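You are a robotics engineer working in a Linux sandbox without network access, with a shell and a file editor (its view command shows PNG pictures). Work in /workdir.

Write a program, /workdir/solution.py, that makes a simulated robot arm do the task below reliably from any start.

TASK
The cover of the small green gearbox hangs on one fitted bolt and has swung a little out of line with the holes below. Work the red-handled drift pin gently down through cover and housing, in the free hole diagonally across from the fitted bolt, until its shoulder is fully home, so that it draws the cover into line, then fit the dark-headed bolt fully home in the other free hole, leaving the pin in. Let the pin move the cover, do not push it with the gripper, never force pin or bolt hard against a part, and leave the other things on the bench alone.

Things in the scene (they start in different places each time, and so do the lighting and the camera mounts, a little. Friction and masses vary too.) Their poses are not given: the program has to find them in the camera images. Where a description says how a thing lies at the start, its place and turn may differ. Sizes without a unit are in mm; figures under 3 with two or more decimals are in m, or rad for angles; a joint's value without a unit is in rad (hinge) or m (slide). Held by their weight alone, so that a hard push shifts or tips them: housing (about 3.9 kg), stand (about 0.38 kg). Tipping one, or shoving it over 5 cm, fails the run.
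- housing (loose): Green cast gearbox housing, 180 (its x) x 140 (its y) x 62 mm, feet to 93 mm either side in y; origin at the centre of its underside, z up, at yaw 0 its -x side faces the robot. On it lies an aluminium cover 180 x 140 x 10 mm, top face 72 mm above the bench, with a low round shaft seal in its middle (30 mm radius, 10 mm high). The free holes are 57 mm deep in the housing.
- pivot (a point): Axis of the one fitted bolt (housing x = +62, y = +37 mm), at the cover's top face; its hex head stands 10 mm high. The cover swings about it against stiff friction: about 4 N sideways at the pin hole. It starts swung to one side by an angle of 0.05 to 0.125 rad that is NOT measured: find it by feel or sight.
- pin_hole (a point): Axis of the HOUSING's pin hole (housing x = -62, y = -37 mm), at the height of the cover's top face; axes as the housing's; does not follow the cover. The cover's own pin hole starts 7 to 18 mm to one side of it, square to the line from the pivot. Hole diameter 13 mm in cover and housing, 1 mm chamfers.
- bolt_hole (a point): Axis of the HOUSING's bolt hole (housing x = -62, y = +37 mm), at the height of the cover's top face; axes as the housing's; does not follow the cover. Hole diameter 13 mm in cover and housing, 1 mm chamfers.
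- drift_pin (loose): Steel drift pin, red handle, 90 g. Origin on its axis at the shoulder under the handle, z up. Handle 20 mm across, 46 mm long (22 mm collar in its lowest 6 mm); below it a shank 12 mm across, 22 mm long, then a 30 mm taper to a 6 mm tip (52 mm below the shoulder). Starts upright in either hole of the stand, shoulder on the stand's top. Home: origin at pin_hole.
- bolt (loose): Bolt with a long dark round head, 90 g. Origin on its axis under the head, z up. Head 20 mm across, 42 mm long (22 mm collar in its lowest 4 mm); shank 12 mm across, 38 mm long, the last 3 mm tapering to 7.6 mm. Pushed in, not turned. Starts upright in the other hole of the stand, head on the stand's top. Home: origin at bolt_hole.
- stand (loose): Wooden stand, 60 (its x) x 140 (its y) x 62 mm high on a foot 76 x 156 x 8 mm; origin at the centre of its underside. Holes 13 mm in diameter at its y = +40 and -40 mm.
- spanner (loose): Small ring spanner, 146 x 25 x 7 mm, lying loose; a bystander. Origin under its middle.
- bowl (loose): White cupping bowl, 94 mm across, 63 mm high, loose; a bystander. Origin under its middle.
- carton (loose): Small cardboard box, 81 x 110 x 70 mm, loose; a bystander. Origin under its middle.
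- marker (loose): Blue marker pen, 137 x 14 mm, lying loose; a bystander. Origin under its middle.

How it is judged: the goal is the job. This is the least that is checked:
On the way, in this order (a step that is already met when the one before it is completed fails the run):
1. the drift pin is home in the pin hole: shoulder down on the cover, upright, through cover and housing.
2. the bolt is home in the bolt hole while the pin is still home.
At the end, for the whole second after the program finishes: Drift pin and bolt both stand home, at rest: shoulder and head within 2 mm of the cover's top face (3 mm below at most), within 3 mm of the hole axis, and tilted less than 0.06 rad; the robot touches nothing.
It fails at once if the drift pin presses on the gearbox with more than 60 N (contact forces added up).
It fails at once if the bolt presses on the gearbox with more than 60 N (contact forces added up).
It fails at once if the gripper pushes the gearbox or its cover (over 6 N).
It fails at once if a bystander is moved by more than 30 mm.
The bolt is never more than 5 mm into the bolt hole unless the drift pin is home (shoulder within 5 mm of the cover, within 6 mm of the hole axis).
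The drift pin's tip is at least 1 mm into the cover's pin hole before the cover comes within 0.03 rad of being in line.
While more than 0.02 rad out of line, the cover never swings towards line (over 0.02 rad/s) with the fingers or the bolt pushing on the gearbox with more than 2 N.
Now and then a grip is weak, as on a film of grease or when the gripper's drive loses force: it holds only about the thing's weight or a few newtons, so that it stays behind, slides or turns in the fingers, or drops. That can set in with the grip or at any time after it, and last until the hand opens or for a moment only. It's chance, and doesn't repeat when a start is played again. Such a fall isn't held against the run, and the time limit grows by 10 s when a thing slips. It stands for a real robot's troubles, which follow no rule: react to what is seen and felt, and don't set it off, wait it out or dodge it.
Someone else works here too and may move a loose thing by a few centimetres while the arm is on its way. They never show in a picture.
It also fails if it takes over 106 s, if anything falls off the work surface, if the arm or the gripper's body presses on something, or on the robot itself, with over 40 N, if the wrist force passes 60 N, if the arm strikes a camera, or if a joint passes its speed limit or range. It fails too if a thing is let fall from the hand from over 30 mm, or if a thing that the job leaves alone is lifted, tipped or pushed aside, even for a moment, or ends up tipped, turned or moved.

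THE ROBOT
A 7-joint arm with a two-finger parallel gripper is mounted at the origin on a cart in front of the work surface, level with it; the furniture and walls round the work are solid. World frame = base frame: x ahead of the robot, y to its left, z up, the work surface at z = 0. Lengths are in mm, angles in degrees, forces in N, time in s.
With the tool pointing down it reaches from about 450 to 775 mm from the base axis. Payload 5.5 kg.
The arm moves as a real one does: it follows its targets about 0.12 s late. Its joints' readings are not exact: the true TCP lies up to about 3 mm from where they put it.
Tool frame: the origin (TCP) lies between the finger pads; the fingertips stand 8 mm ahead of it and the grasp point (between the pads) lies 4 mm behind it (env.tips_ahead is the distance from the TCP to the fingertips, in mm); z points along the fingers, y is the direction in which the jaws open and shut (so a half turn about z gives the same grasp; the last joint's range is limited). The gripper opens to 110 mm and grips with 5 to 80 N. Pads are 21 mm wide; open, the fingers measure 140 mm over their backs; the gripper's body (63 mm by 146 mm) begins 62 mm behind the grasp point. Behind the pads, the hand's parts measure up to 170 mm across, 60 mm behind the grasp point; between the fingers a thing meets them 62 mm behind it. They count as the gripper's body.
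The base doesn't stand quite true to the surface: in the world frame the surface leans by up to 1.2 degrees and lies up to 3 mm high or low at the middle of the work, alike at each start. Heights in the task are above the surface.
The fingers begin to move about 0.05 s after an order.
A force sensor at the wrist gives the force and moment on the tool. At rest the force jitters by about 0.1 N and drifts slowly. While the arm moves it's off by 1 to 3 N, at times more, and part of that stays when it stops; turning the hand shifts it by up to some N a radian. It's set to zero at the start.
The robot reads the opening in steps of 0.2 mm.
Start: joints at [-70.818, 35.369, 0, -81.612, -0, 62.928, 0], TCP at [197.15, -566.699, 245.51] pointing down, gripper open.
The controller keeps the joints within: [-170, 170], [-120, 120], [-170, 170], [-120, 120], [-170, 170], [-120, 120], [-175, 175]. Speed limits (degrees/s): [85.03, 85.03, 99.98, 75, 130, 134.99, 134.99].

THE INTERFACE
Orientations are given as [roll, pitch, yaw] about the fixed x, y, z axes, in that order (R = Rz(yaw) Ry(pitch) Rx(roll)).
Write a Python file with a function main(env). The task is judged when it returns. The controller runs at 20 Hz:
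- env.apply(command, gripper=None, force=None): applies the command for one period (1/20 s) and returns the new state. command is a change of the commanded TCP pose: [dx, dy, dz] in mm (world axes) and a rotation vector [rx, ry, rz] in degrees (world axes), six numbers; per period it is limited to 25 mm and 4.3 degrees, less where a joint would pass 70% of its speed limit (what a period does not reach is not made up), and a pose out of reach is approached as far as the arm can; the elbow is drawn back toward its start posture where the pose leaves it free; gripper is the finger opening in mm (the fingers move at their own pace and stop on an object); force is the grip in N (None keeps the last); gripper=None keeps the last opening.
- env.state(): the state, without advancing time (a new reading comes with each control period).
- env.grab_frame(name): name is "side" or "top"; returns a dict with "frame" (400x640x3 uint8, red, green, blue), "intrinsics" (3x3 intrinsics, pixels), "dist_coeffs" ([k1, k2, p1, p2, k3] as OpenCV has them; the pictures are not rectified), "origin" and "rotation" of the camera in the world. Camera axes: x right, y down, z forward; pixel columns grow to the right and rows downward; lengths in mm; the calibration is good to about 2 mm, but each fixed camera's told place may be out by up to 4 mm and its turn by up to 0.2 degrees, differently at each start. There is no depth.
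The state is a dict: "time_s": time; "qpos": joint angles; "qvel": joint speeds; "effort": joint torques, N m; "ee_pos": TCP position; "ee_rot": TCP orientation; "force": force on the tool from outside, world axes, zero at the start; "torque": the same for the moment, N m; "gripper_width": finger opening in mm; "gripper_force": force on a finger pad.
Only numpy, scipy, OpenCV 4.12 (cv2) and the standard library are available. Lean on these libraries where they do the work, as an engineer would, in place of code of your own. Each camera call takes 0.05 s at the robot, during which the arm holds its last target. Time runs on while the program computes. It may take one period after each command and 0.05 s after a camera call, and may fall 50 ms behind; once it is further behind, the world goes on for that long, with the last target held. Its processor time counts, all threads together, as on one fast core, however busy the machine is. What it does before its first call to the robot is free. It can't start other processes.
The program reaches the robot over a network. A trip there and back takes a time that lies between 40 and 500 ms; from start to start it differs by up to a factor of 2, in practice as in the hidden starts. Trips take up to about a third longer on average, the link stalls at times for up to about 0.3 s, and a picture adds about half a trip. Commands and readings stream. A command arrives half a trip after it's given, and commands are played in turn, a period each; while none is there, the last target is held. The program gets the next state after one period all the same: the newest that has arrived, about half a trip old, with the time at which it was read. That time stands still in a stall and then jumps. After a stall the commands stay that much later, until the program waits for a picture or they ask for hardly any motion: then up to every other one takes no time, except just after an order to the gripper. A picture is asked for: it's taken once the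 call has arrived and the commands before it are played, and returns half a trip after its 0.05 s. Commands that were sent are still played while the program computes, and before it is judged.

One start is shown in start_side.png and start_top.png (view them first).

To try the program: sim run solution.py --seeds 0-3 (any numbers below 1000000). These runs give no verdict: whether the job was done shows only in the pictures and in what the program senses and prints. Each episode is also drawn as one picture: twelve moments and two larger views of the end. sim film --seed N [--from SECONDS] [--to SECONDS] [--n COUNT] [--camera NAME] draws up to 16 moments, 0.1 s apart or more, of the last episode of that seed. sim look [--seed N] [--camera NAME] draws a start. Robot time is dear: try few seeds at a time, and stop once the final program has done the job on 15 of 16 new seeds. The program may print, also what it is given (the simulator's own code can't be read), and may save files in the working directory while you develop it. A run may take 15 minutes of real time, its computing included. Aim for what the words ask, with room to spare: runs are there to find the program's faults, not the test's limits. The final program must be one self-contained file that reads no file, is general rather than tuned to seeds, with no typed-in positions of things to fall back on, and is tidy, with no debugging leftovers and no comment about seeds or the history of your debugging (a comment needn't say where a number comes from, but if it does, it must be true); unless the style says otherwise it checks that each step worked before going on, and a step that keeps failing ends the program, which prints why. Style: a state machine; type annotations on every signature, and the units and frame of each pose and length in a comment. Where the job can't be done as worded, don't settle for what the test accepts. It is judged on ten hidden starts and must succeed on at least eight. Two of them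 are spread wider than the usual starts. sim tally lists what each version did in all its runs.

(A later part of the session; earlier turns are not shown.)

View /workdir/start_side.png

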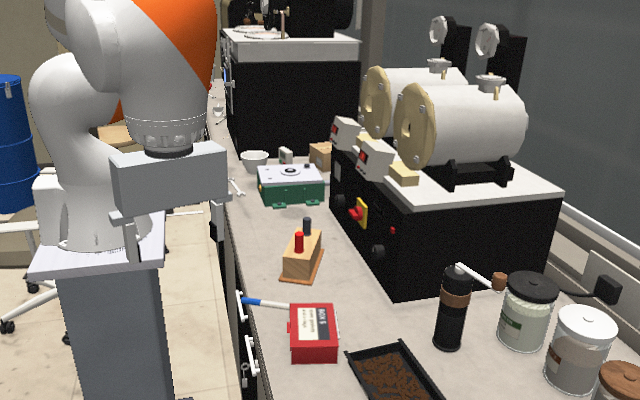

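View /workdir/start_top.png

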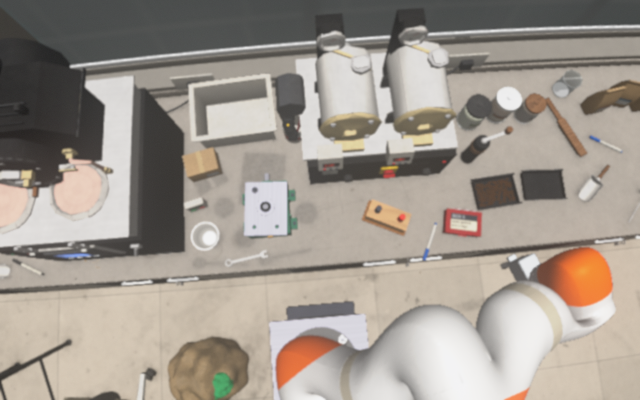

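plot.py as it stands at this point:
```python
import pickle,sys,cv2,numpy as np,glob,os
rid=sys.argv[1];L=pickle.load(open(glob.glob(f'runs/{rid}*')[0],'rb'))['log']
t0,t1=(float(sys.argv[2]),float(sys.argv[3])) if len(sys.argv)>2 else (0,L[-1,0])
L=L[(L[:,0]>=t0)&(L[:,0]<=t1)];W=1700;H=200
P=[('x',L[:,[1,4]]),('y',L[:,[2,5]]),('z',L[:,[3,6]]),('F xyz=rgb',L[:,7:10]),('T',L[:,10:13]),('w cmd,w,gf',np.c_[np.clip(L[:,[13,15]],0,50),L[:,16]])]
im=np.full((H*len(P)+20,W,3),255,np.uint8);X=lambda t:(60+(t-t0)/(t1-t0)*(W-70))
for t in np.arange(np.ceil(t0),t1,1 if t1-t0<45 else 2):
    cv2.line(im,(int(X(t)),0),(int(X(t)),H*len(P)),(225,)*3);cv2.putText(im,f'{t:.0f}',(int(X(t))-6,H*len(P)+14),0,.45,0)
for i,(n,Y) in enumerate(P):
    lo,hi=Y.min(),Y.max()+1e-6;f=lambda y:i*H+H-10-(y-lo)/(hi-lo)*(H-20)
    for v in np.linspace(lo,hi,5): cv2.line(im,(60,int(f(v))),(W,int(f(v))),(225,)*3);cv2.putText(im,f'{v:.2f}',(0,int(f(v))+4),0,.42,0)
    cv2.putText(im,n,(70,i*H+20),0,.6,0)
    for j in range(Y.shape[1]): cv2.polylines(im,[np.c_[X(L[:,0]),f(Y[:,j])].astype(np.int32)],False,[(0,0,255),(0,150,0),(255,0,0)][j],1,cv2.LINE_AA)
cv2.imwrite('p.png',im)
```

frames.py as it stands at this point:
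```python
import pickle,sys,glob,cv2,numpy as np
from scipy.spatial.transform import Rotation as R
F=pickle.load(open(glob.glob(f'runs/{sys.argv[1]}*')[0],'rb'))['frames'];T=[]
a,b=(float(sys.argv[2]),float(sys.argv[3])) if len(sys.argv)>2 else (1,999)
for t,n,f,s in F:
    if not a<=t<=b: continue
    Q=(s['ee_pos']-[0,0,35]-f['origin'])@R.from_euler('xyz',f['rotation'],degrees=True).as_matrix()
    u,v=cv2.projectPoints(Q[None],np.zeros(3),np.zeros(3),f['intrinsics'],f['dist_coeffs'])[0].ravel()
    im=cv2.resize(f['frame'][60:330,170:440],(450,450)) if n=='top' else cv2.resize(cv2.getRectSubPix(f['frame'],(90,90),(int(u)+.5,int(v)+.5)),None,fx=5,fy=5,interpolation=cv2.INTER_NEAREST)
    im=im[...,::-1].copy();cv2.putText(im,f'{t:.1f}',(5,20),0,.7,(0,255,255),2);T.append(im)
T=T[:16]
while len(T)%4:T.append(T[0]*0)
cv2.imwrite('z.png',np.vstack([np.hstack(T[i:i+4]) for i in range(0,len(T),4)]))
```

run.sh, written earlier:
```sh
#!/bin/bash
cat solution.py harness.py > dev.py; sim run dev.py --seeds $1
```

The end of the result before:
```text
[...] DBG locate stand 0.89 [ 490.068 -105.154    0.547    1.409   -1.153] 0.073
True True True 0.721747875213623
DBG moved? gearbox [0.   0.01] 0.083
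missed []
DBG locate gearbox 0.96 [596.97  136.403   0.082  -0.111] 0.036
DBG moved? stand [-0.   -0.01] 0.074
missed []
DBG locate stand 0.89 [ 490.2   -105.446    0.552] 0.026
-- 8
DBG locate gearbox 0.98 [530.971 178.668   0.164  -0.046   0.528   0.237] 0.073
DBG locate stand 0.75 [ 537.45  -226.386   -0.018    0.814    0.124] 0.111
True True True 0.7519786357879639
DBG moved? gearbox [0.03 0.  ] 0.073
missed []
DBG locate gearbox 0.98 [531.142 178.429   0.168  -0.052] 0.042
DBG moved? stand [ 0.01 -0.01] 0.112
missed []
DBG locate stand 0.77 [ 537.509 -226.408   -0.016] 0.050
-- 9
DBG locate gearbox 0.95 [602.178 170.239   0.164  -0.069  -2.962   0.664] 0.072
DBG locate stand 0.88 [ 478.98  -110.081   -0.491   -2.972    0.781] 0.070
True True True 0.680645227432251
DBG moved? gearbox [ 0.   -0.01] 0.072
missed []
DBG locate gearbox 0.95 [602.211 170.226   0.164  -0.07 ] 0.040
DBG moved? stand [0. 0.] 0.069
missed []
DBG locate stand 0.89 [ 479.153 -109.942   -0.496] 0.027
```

```bash
cd /workdir; ./run.sh 7-8
```

```text
seed 7: stopped at 126.01 s: out of time (126.01 s, 1.44 s of it while the program computed)
  peaks (forces smoothed over 0.04 s; joint_speed as a share of its limit): {'wrist_N': 18.89, 'joint_speed': 0.53}
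  printed:
    run id 94037236
      0.0 s  drift pin: SURVEY
    DBG locate gearbox 0.96 [ 6.02580e+02  1.56003e+02 -5.00000e-03 -1.00000e-01 -4.03000e-01
     -7.20000e-02] 0.091
    DBG locate stand 0.88 [ 4.62735e+02 -2.15299e+02 -4.10000e-01 -6.22000e-01 -1.08000e-01] 0.075
    DBG shows drift pin [ 80.  87. 100.]
    DBG shows drift pin [238.  79.  72.]
    DBG shows bolt [79. 87. 99.]
      0.0 s  drift pin: REACH
    DBG moved? stand [0.01 0.03] 0.100
      4.0 s  drift pin: GRASP
    DBG moved? stand [0.05 0.03] 0.132
    DBG touch 1.37 [ 0.04 -1.06  0.8  -0.2  -0.03 -0.03]
    DBG closed [ 0.2   0.12 -0.05  0.04 -0.05  0.01] 19.602 13.99993747472763 yerr -1.37
      9.5 s  drift pin: LIFT
     11.1 s  drift pin: CARRY
    DBG held [0 0 0] [-0.957 -1.905 -0.015] explained 63
    DBG hold [-0.77 -1.37 76.  ] [-0.88 -1.37 77.91] -0.015
    DBG moved? gearbox [-0.01 -0.01] 0.108
     15.3 s  drift pin: ENTER
    DBG enter [0. 0.] True 6.34 [0.  0.1 0.3]
     18.8 s  drift pin: DRAW
    DBG drag [  6.7 -12.8   0. ] [-0.7  4.3  0.3]
    DBG draw 0 0 True 14.44 [-0.6  3.2  1.3]
     23.1 s  drift pin: SEAT
    DBG seat False 52.28 [-2.  -2.  16.7] 19.602
     28.9 s  drift pin: RELEASE
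    DBG seated at [-0.55  0.64 24.08] [ 1.8 -0.3 -0.5]
     30.8 s  drift pin: VERIFY
    DBG standing [-2.  3.] [-1.34  1.21] explained 78
     30.8 s  bolt: REACH
    DBG moved? stand [ 0.01 -0.02] 0.078
     33.5 s  bolt: GRASP
    DBG moved? stand [ 0.01 -0.08] 0.091
    DBG touch 1.62 [ 0.05 -1.01  0.93 -0.19 -0.03 -0.04]
    DBG closed [ 0.21  0.13  0.04  0.02 -0.03  0.01] 19.844 4.673274414745379 yerr -0.97
     38.6 s  bolt: LIFT
     40.0 s  bolt: FIND
             looking for the stand again
    DBG locate stand 0.89 [ 4.62896e+02 -2.14912e+02 -4.08000e-01] 0.044
    DBG shows bolt [76. 84. 97.]
     42.0 s  bolt: REACH
    DBG moved? stand [ 0.01 -0.01] 0.081
     44.9 s  bolt: GRASP
    DBG moved? stand [-0.07 -0.05] 0.092
    DBG closed [ 0.11 -0.03  0.07 -0.   -0.01 -0.  ] 19.602 14.000008761067875 yerr -0.97
     49.7 s  bolt: LIFT
     51.1 s  bolt: CARRY
    DBG held [-4.   0.  -0.1] [-4.099 -1.789 -0.074] explained 37
    DBG hold [-0.77 -0.97 62.  ] [-1.29 -0.97 63.92] -0.074
             it has slipped in the fingers
     53.3 s  bolt: PUT_BACK
     53.3 s  bolt: CARRY
    DBG held [-4.   0.  -0.1] [-6.457 -2.977 -0.131] explained 78
    DBG hold [-1.29 -0.97 63.92] [-2.84 -0.97 65.26] -0.131
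             it has slipped in the fingers
    DBG moved? stand [-0.06 -0.03] 0.076
     58.3 s  bolt: ENTER
    DBG enter [0. 0.] True 6.27 [ 0.4  0.2 -0.3]
     62.0 s  bolt: SEAT
    DBG seat True 41.55 [-0.8 -0.3  0.4] 19.602
     69.0 s  bolt: RELEASE
     70.8 s  bolt: VERIFY
     70.8 s  bolt: REACH
    DBG moved? stand [ 0.56 -0.18] 0.097
     71.7 s  bolt: GRASP
    DBG moved? stand [ 0.48 -0.3 ] 0.103
    DBG closed [ 0.06 -0.    0.11 -0.   -0.01 -0.  ] 19.602 14.000028903828934 yerr -0.97
     76.4 s  bolt: LIFT
     77.8 s  bolt: CARRY
    DBG held [-4.   0.  -0.1] [-3.823 -1.212 -0.12 ] explained 42
    DBG hold [-0.77 -0.97 62.  ] [-4.4  -0.97 63.22] -0.12
             it has slipped in the fingers
     80.1 s  bolt: PUT_BACK
     80.1 s  bolt: CARRY
    DBG held [-4.   0.  -0.2] [-6.63  -4.174 -0.162] explained 78
    DBG hold [-4.4  -0.97 63.22] [-4.9  -0.97 66.38] -0.162
             it has slipped in the fingers
    DBG moved? stand [ 0.48 -0.25] 0.090
     84.7 s  bolt: ENTER
    DBG enter [0. 0.] False 5.33 [0.4 0.  5.4]
     88.1 s  bolt: SEAT
    DBG seat False 24.57 [-3.2  0.9 14.4] 19.602
    DBG seat False 26.95 [-3.8  1.  14.2] 19.602
    DBG seat False 41.5 [-3.   0.6 11.5] 19.602
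     98.4 s  bolt: RELEASE
    DBG seated at [ 5.01 -0.76 25.11] [ 0.5 -0.4 -1.4]
    100.4 s  bolt: VERIFY
    100.4 s  bolt: REACH
    DBG moved? stand [ 1.65 -0.56] 0.152
             looking for the stand again
    DBG locate stand 0.88 [ 4.66651e+02 -2.13634e+02 -4.64000e-01] 0.043
    103.6 s  bolt: REACH
    DBG moved? stand [-0.07  0.04] 0.078
    106.1 s  bolt: GRASP
    DBG moved? stand [-0.04 -0.06] 0.092
    DBG closed [ 0.14 -0.18  0.13 -0.05 -0.   -0.01] 19.602 14.000016330974177 yerr -0.76
    111.0 s  bolt: LIFT
    112.4 s  bolt: CARRY
    DBG held [-4.   0.  -0.1] [-5.475 -1.105 -0.084] explained 42
    DBG hold [-0.77 -0.76 62.  ] [-0.47 -0.76 63.34] -0.084
             it has slipped in the fingers
    114.8 s  bolt: PUT_BACK
    114.8 s  bolt: CARRY
    DBG held [0 0 0] [-2.56   0.897 -0.05 ] explained 79
    DBG hold [-0.47 -0.76 63.34] [-1.26 -0.76 61.16] -0.05
    DBG moved? stand [-0.06 -0.02] 0.076
    119.0 s  bolt: ENTER
    DBG enter [0. 0.] True 6.39 [ 0.6 -0.2 -0.2]
    122.5 s  bolt: SEAT
seed 8: ran (68.31 s, 1.36 s of it while the program computed)
  peaks (forces smoothed over 0.04 s; joint_speed as a share of its limit): {'wrist_N': 23.31, 'joint_speed': 0.46}; upsets: ['housing was moved 16 mm at 15.6 s']
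  printed:
    run id 94196971
      0.0 s  drift pin: SURVEY
    DBG locate gearbox 0.98 [ 5.30922e+02  1.78698e+02  1.64000e-01 -4.60000e-02  5.58000e-01
      2.37000e-01] 0.073
    DBG locate stand 0.75 [ 5.37413e+02 -2.26387e+02 -1.80000e-02  8.26000e-01  1.20000e-01] 0.112
    DBG shows drift pin [232.  62.  55.]
    DBG shows drift pin [232.  62.  55.]
    DBG shows bolt [ 76.  83. 102.]
      0.0 s  drift pin: REACH
    DBG moved? stand [ 0.01 -0.03] 0.116
      4.8 s  drift pin: GRASP
    DBG moved? stand [ 0.04 -0.03] 0.130
    DBG touch 1.25 [-0.1   1.19  1.02  0.22 -0.04  0.04]
    DBG closed [-0.26 -0.42  0.55 -0.08 -0.02 -0.02] 19.602 13.98587130010128 yerr 1.25
     10.3 s  drift pin: LIFT
     12.0 s  drift pin: CARRY
    DBG held [0 0 0] [-0.284 -1.01  -0.003] explained 59
    DBG hold [ 1.03  1.25 76.  ] [ 0.9   1.25 77.01] -0.003
    DBG moved? gearbox [ 1.94 -1.88] 0.108
             looking for the gearbox again
    DBG locate gearbox 0.97 [ 5.40294e+02  1.91590e+02  1.67000e-01 -5.10000e-02] 0.043
     18.5 s  drift pin: CARRY
    DBG held [0 0 0] [ 0.563 -0.319  0.004] explained 57
    DBG hold [ 0.9   1.25 76.  ] [ 0.64  1.25 76.32] 0.004
    DBG moved? gearbox [-0.01  0.04] 0.089
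     22.5 s  drift pin: ENTER
    DBG enter [0. 0.] True 6.69 [0.1 0.  0.3]
     26.2 s  drift pin: DRAW
    DBG drag [ 4.6 -5.7  0. ] [-1.7  3.4  0.5]
    DBG draw 0 0 True 14.3 [-1.6  2.7  1.1]
     29.6 s  drift pin: SEAT
    DBG seat False 52.18 [-1.5 -2.5 13.4] 19.602
     35.3 s  drift pin: RELEASE
    DBG seated at [-0.3   2.89 24.15] [ 1.4 -0.5 -0.6]
     37.2 s  drift pin: VERIFY
    DBG standing [-2.  3.] [-1.59  0.83] explained 76
     37.2 s  bolt: REACH
    DBG moved? stand [0.02 0.03] 0.106
     40.6 s  bolt: GRASP
    DBG moved? stand [-0.03  0.15] 0.153
    DBG touch 2.1 [-0.12 -0.94  0.96 -0.18 -0.02 -0.03]
    DBG closed [-0.04  0.24  0.08  0.02 -0.04  0.01] 19.602 13.999995631165802 yerr 0.79
     45.9 s  bolt: LIFT
     47.3 s  bolt: CARRY
    DBG held [0 0 0] [ 3.297 -0.736  0.053] explained 36
    DBG hold [ 1.03  0.79 62.  ] [ 0.92  0.79 62.82] 0.053
    DBG moved? gearbox [-0.07  0.05] 0.076
     51.9 s  bolt: ENTER
    DBG enter [0. 0.] False 0.96 [-0.5  1.3  0.7]
    DBG moved? gearbox [-0.07  0.05] 0.078
    DBG enter [0.  4.5] True 6.28 [-1.1 -2.3  0.5]
     58.8 s  bolt: SEAT
    DBG seat False 38.22 [-4.  -3.4 16.9] 19.602
     64.7 s  bolt: RELEASE
    DBG seated at [ 0.05  3.41 24.12] [-0.3 -0.5  0.2]
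     66.7 s  bolt: VERIFY
    DBG standing [0. 3.] [-0.13  1.36] explained 57
    Done: the pin and the bolt are home.
seed 7 drawn, picture: /workdir/pics/film_15_7.png
seed 8 drawn, picture: /workdir/pics/film_15_8.png
2 run
```

```bash
cd /workdir; python3 plot.py 94196971 22 68; python3 frames.py 94037236 28 100; cp z.png z2.png;  python3 frames.py 94196971 36 100
```

View /workdir/z2.png

View /workdir/z.png

View /workdir/p.png

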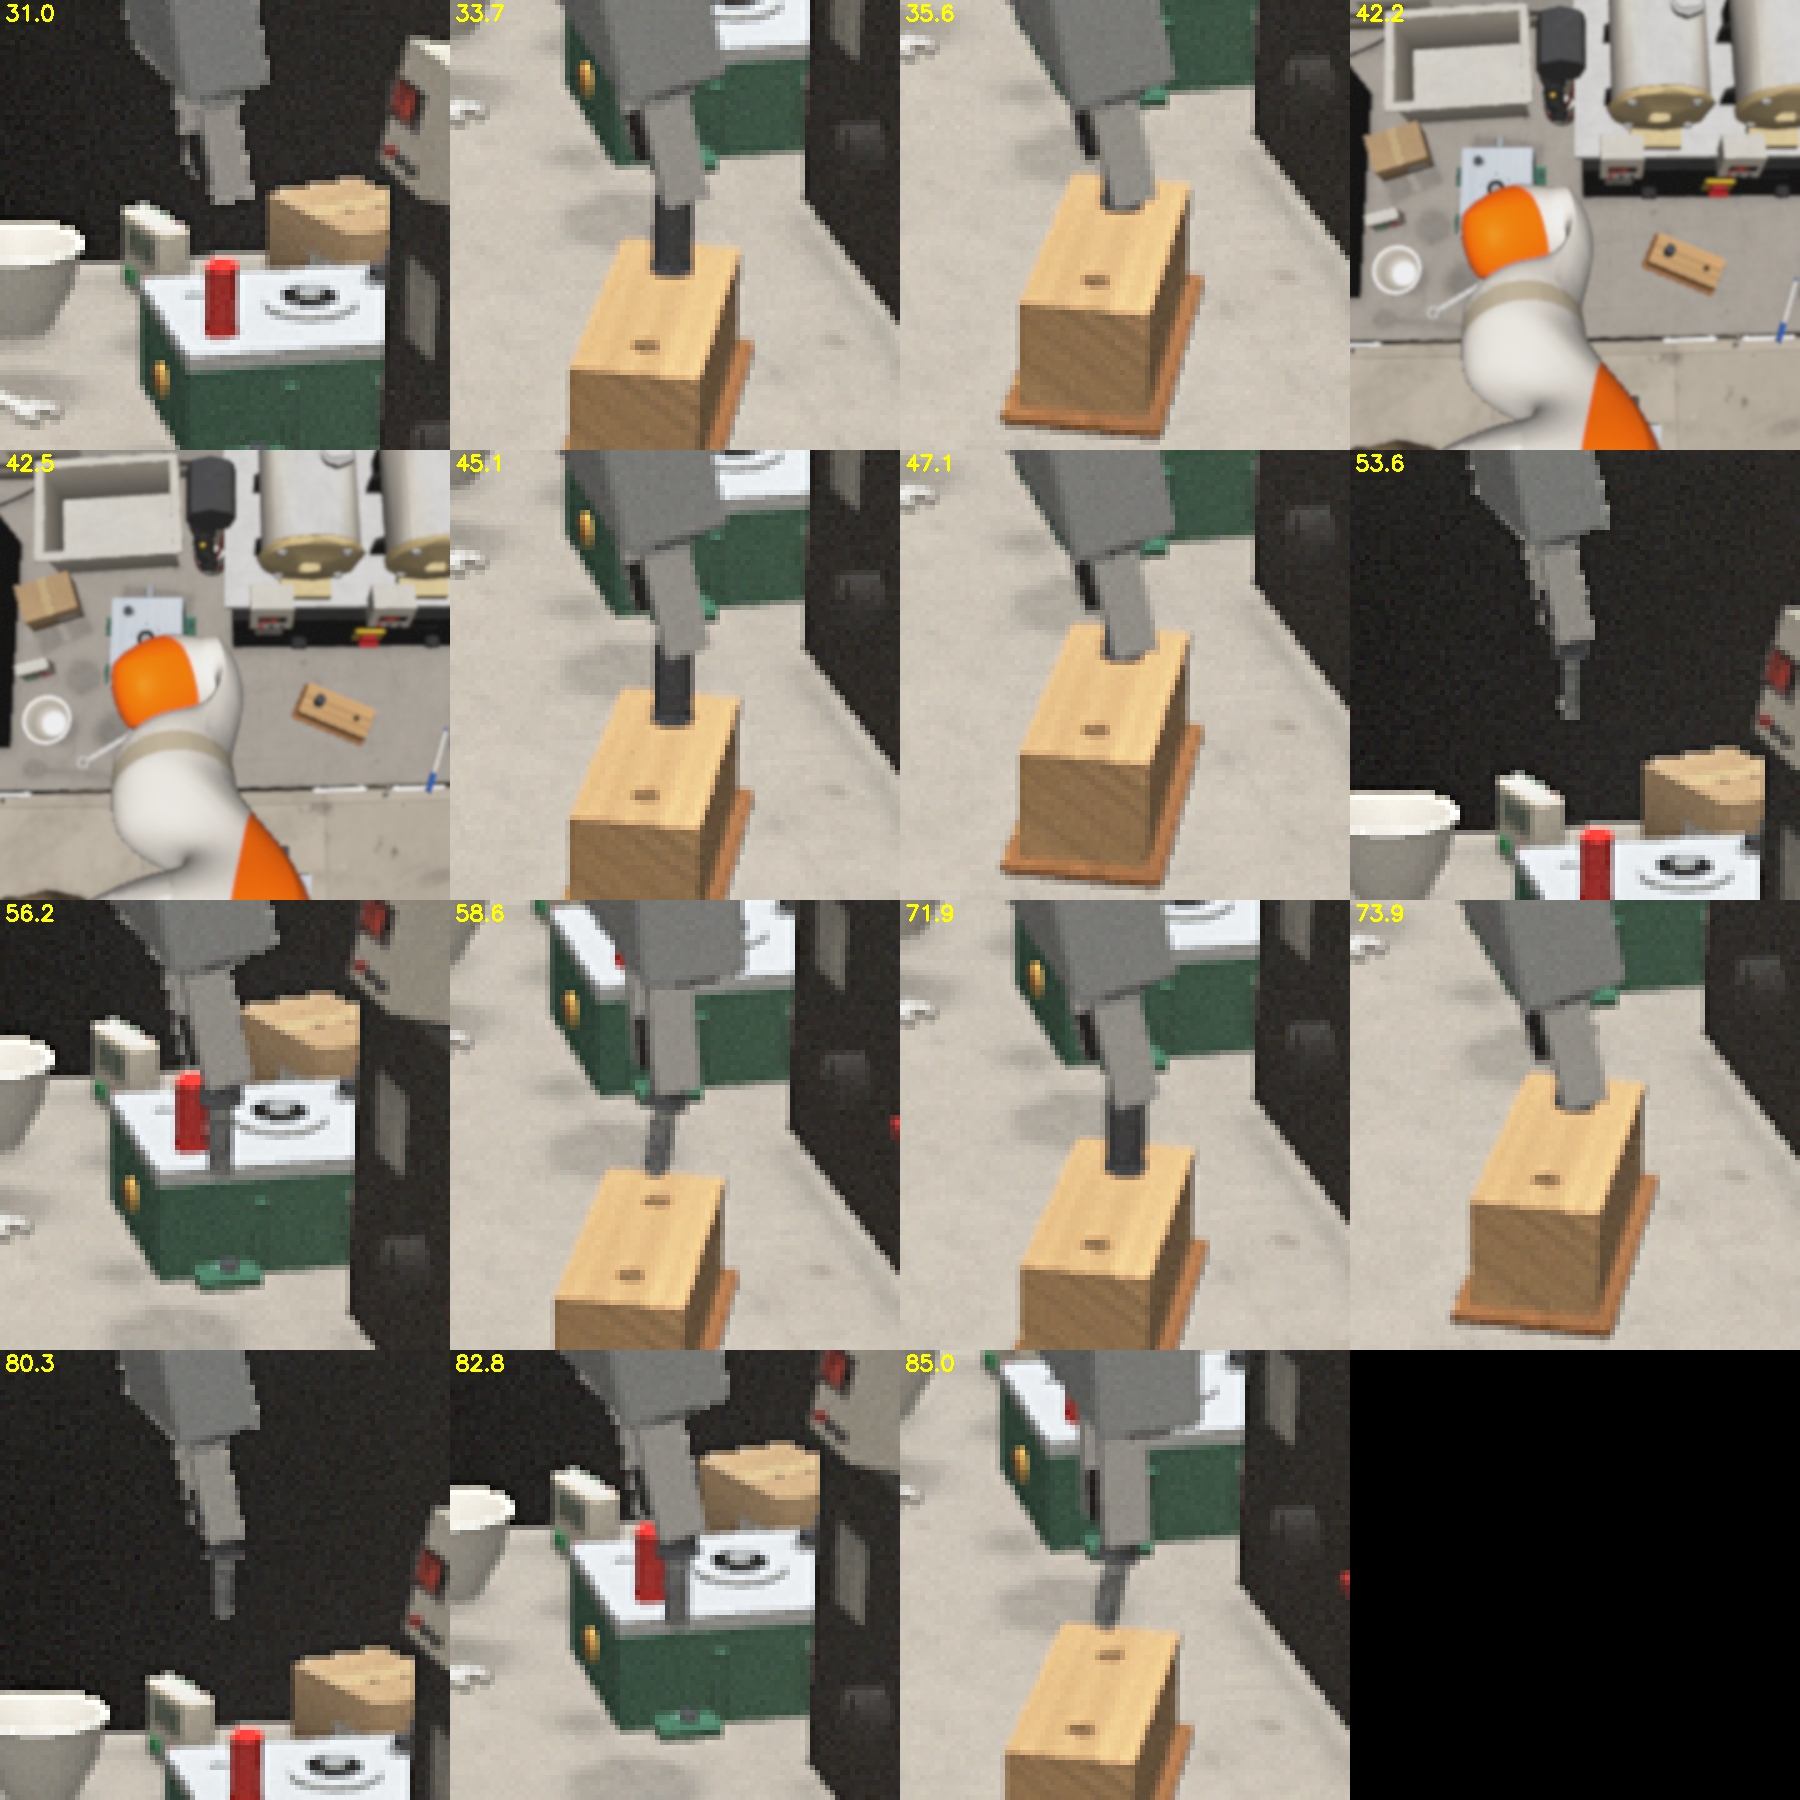

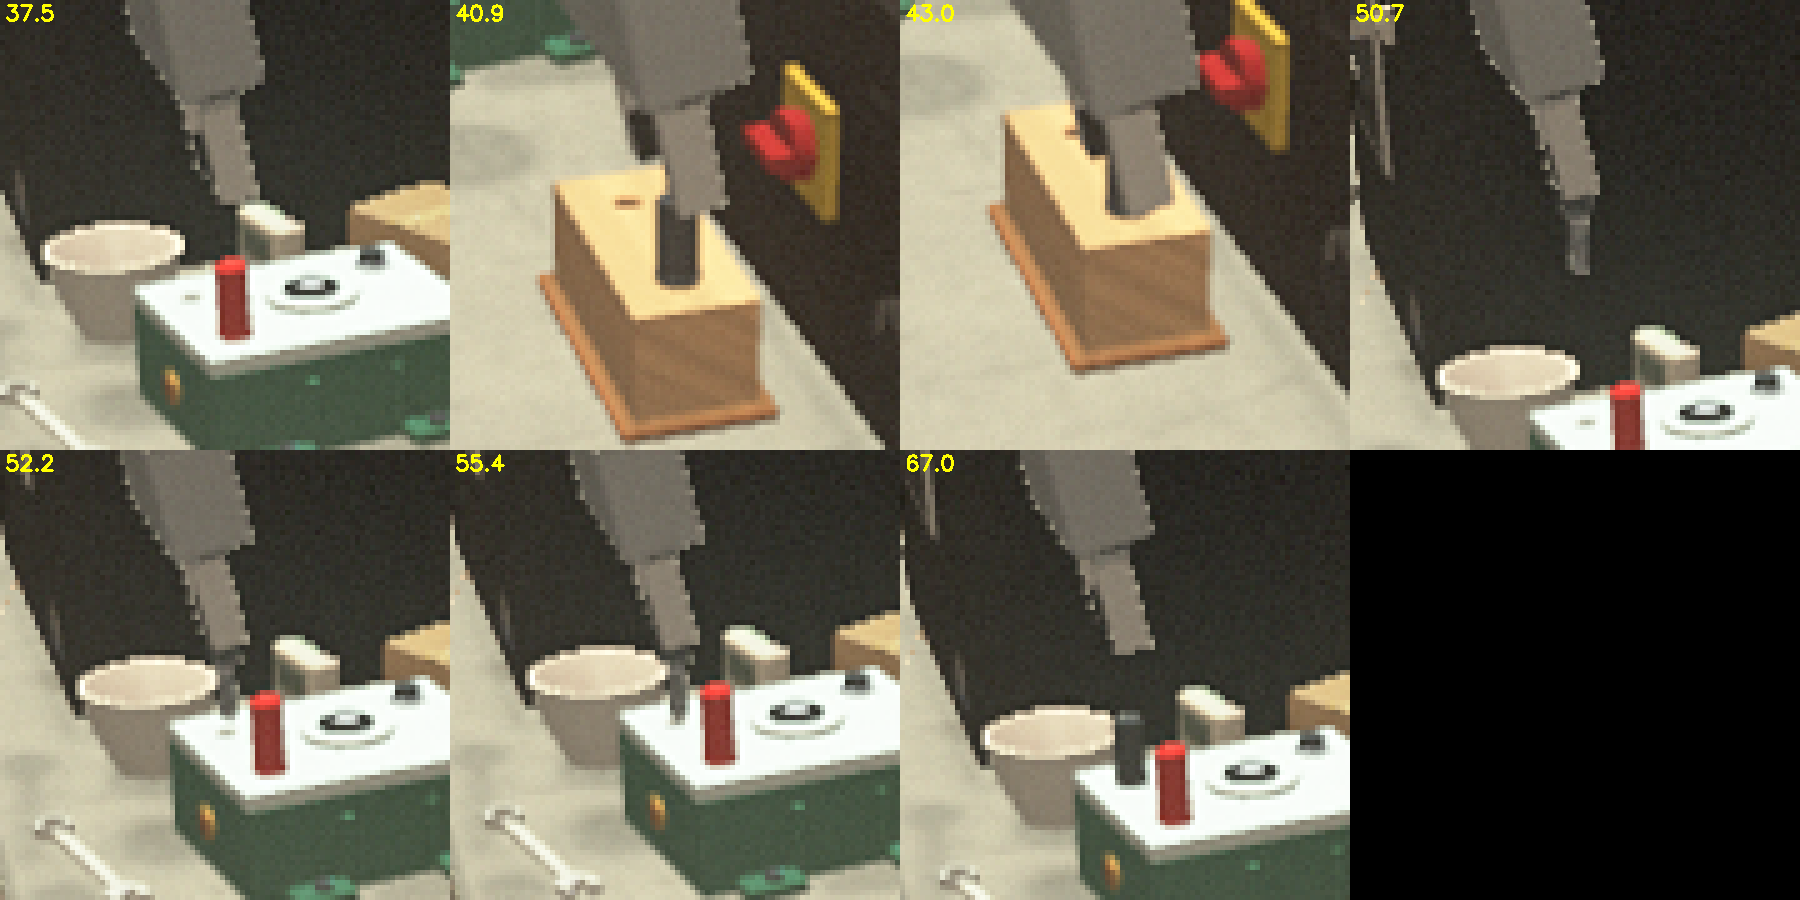

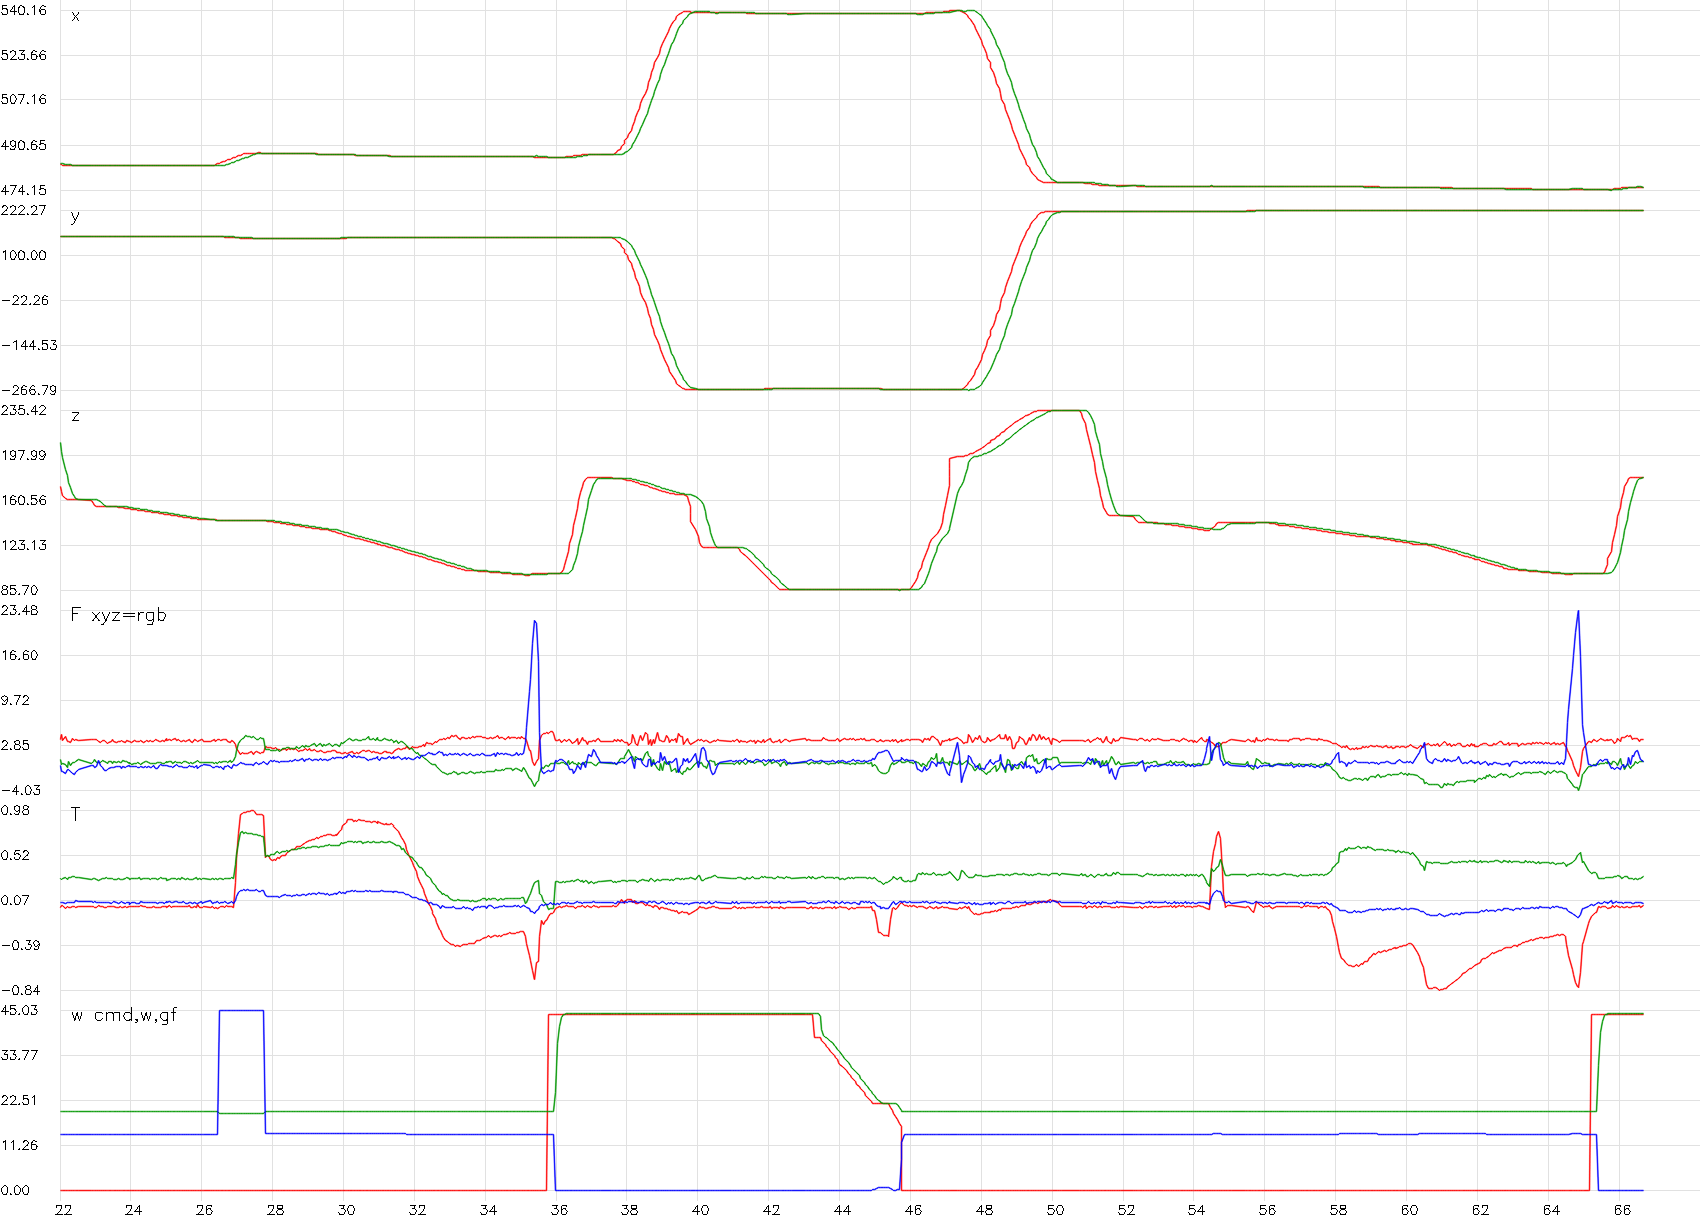

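```bash
cd /workdir; python3 plot.py 94037236 35 100; python3 - <<'E'
import pickle,numpy as np
np.set_printoptions(suppress=True,linewidth=170,precision=2)
L=pickle.load(open('runs/94037236.pkl','rb'))['log']
print(L[(L[:,0]>38.1)&(L[:,0]<40)][:,[0,6,7,8,9,13,14,15,16]])
E
```

View /workdir/p.png

```text
[[ 38.15  86.99  -1.67   1.14   0.08  19.39  14.    21.05   0.03]
 [ 38.2   86.97  -1.93   0.34  -0.22  18.59  14.    21.05   0.  ]
 [ 38.24  86.97  -1.7    0.42   0.19  17.79  14.    20.81   0.12]
 [ 38.28  86.97  -1.64   0.77   0.16  16.99  14.    20.57   0.06]
 [ 38.33  86.96  -1.9    0.79   0.3   16.19  14.    19.84   3.68]
 [ 38.4   86.97  -1.66   0.86   0.22  15.39  14.    19.6   14.  ]
 [ 38.41  86.96  -1.66   0.88   0.27   0.    14.    19.6   14.  ]
 [ 38.49  86.97  -1.51   0.86  -0.02   0.    14.    19.6   14.  ]
 [ 38.55  86.97  -1.68   0.66  -0.02   0.    14.    19.84   5.58]
 [ 38.6   86.97  -1.76   0.64   0.16   0.    14.    19.84   4.67]
 [ 38.64  86.97  -1.8    0.51   0.2    0.    14.    19.84   4.58]
 [ 38.7   86.97  -1.8    0.93   0.18   0.    14.    19.84   4.56]
 [ 38.75  86.97  -1.6    0.7    0.2    0.    14.    19.84   4.56]
 [ 38.8   87.01  -1.44   0.6   -0.67   0.    14.    19.84   4.56]
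 [ 38.85  87.33  -1.89   0.66  -0.98   0.    14.    19.84   4.56]
 [ 38.9   88.26  -1.87   0.67  -1.04   0.    14.    19.84   4.54]
 [ 38.94  89.58  -2.19   0.85  -1.83   0.    14.    19.6    4.56]
 [ 38.98  91.4   -1.92   0.84  -1.4    0.    14.    19.6    4.56]
 [ 39.05  95.23  -1.54   0.51  -0.9    0.    14.    19.6    4.56]
 [ 39.09  98.1   -1.21   0.95  -0.72   0.    14.    19.6    4.56]
 [ 39.15 102.57  -1.45   1.38  -0.2    0.    14.    19.6    4.56]
 [ 39.18 105.27  -1.65   0.68   0.15   0.    14.    19.36   4.56]
 [ 39.23 109.45  -1.61   0.59  -0.65   0.    14.    18.88   4.52]
 [ 39.29 114.39  -2.12   0.75   0.15   0.    14.     8.95   0.  ]
 [ 39.35 119.06  -2.28   1.01   0.14   0.    14.     2.66   0.  ]
 [ 39.39 122.17  -1.84   0.65   0.64   0.    14.     0.97   0.  ]
 [ 39.44 125.53  -1.66   0.59   0.69   0.    14.     0.48   0.  ]
 [ 39.49 128.35  -1.64   0.69   0.18   0.    14.     0.48   0.  ]
 [ 39.55 130.77  -1.93   0.71   0.5    0.    14.     0.48   0.  ]
 [ 39.6  132.11  -2.1    0.26  -0.36   0.    14.     0.48   0.  ]
 [ 39.65 133.52  -2.13   0.62  -0.69   0.    14.     0.48   0.  ]
 [ 39.7  135.97  -2.28  -0.17  -1.45   0.    14.     0.48   0.  ]
 [ 39.75 139.96  -2.4    0.2   -1.18   0.    14.     0.48   0.  ]
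 [ 39.79 144.41  -2.06  -0.22  -1.36   0.    14.     0.48   0.  ]
 [ 39.83 148.6   -1.56  -0.1   -0.65   0.    14.     0.48   0.  ]
 [ 39.9  159.44  -1.98   0.37  -0.53   0.    14.     0.48   0.  ]
 [ 39.94 165.89  -2.29   0.56   0.4    0.    14.     0.48   0.  ]]
```

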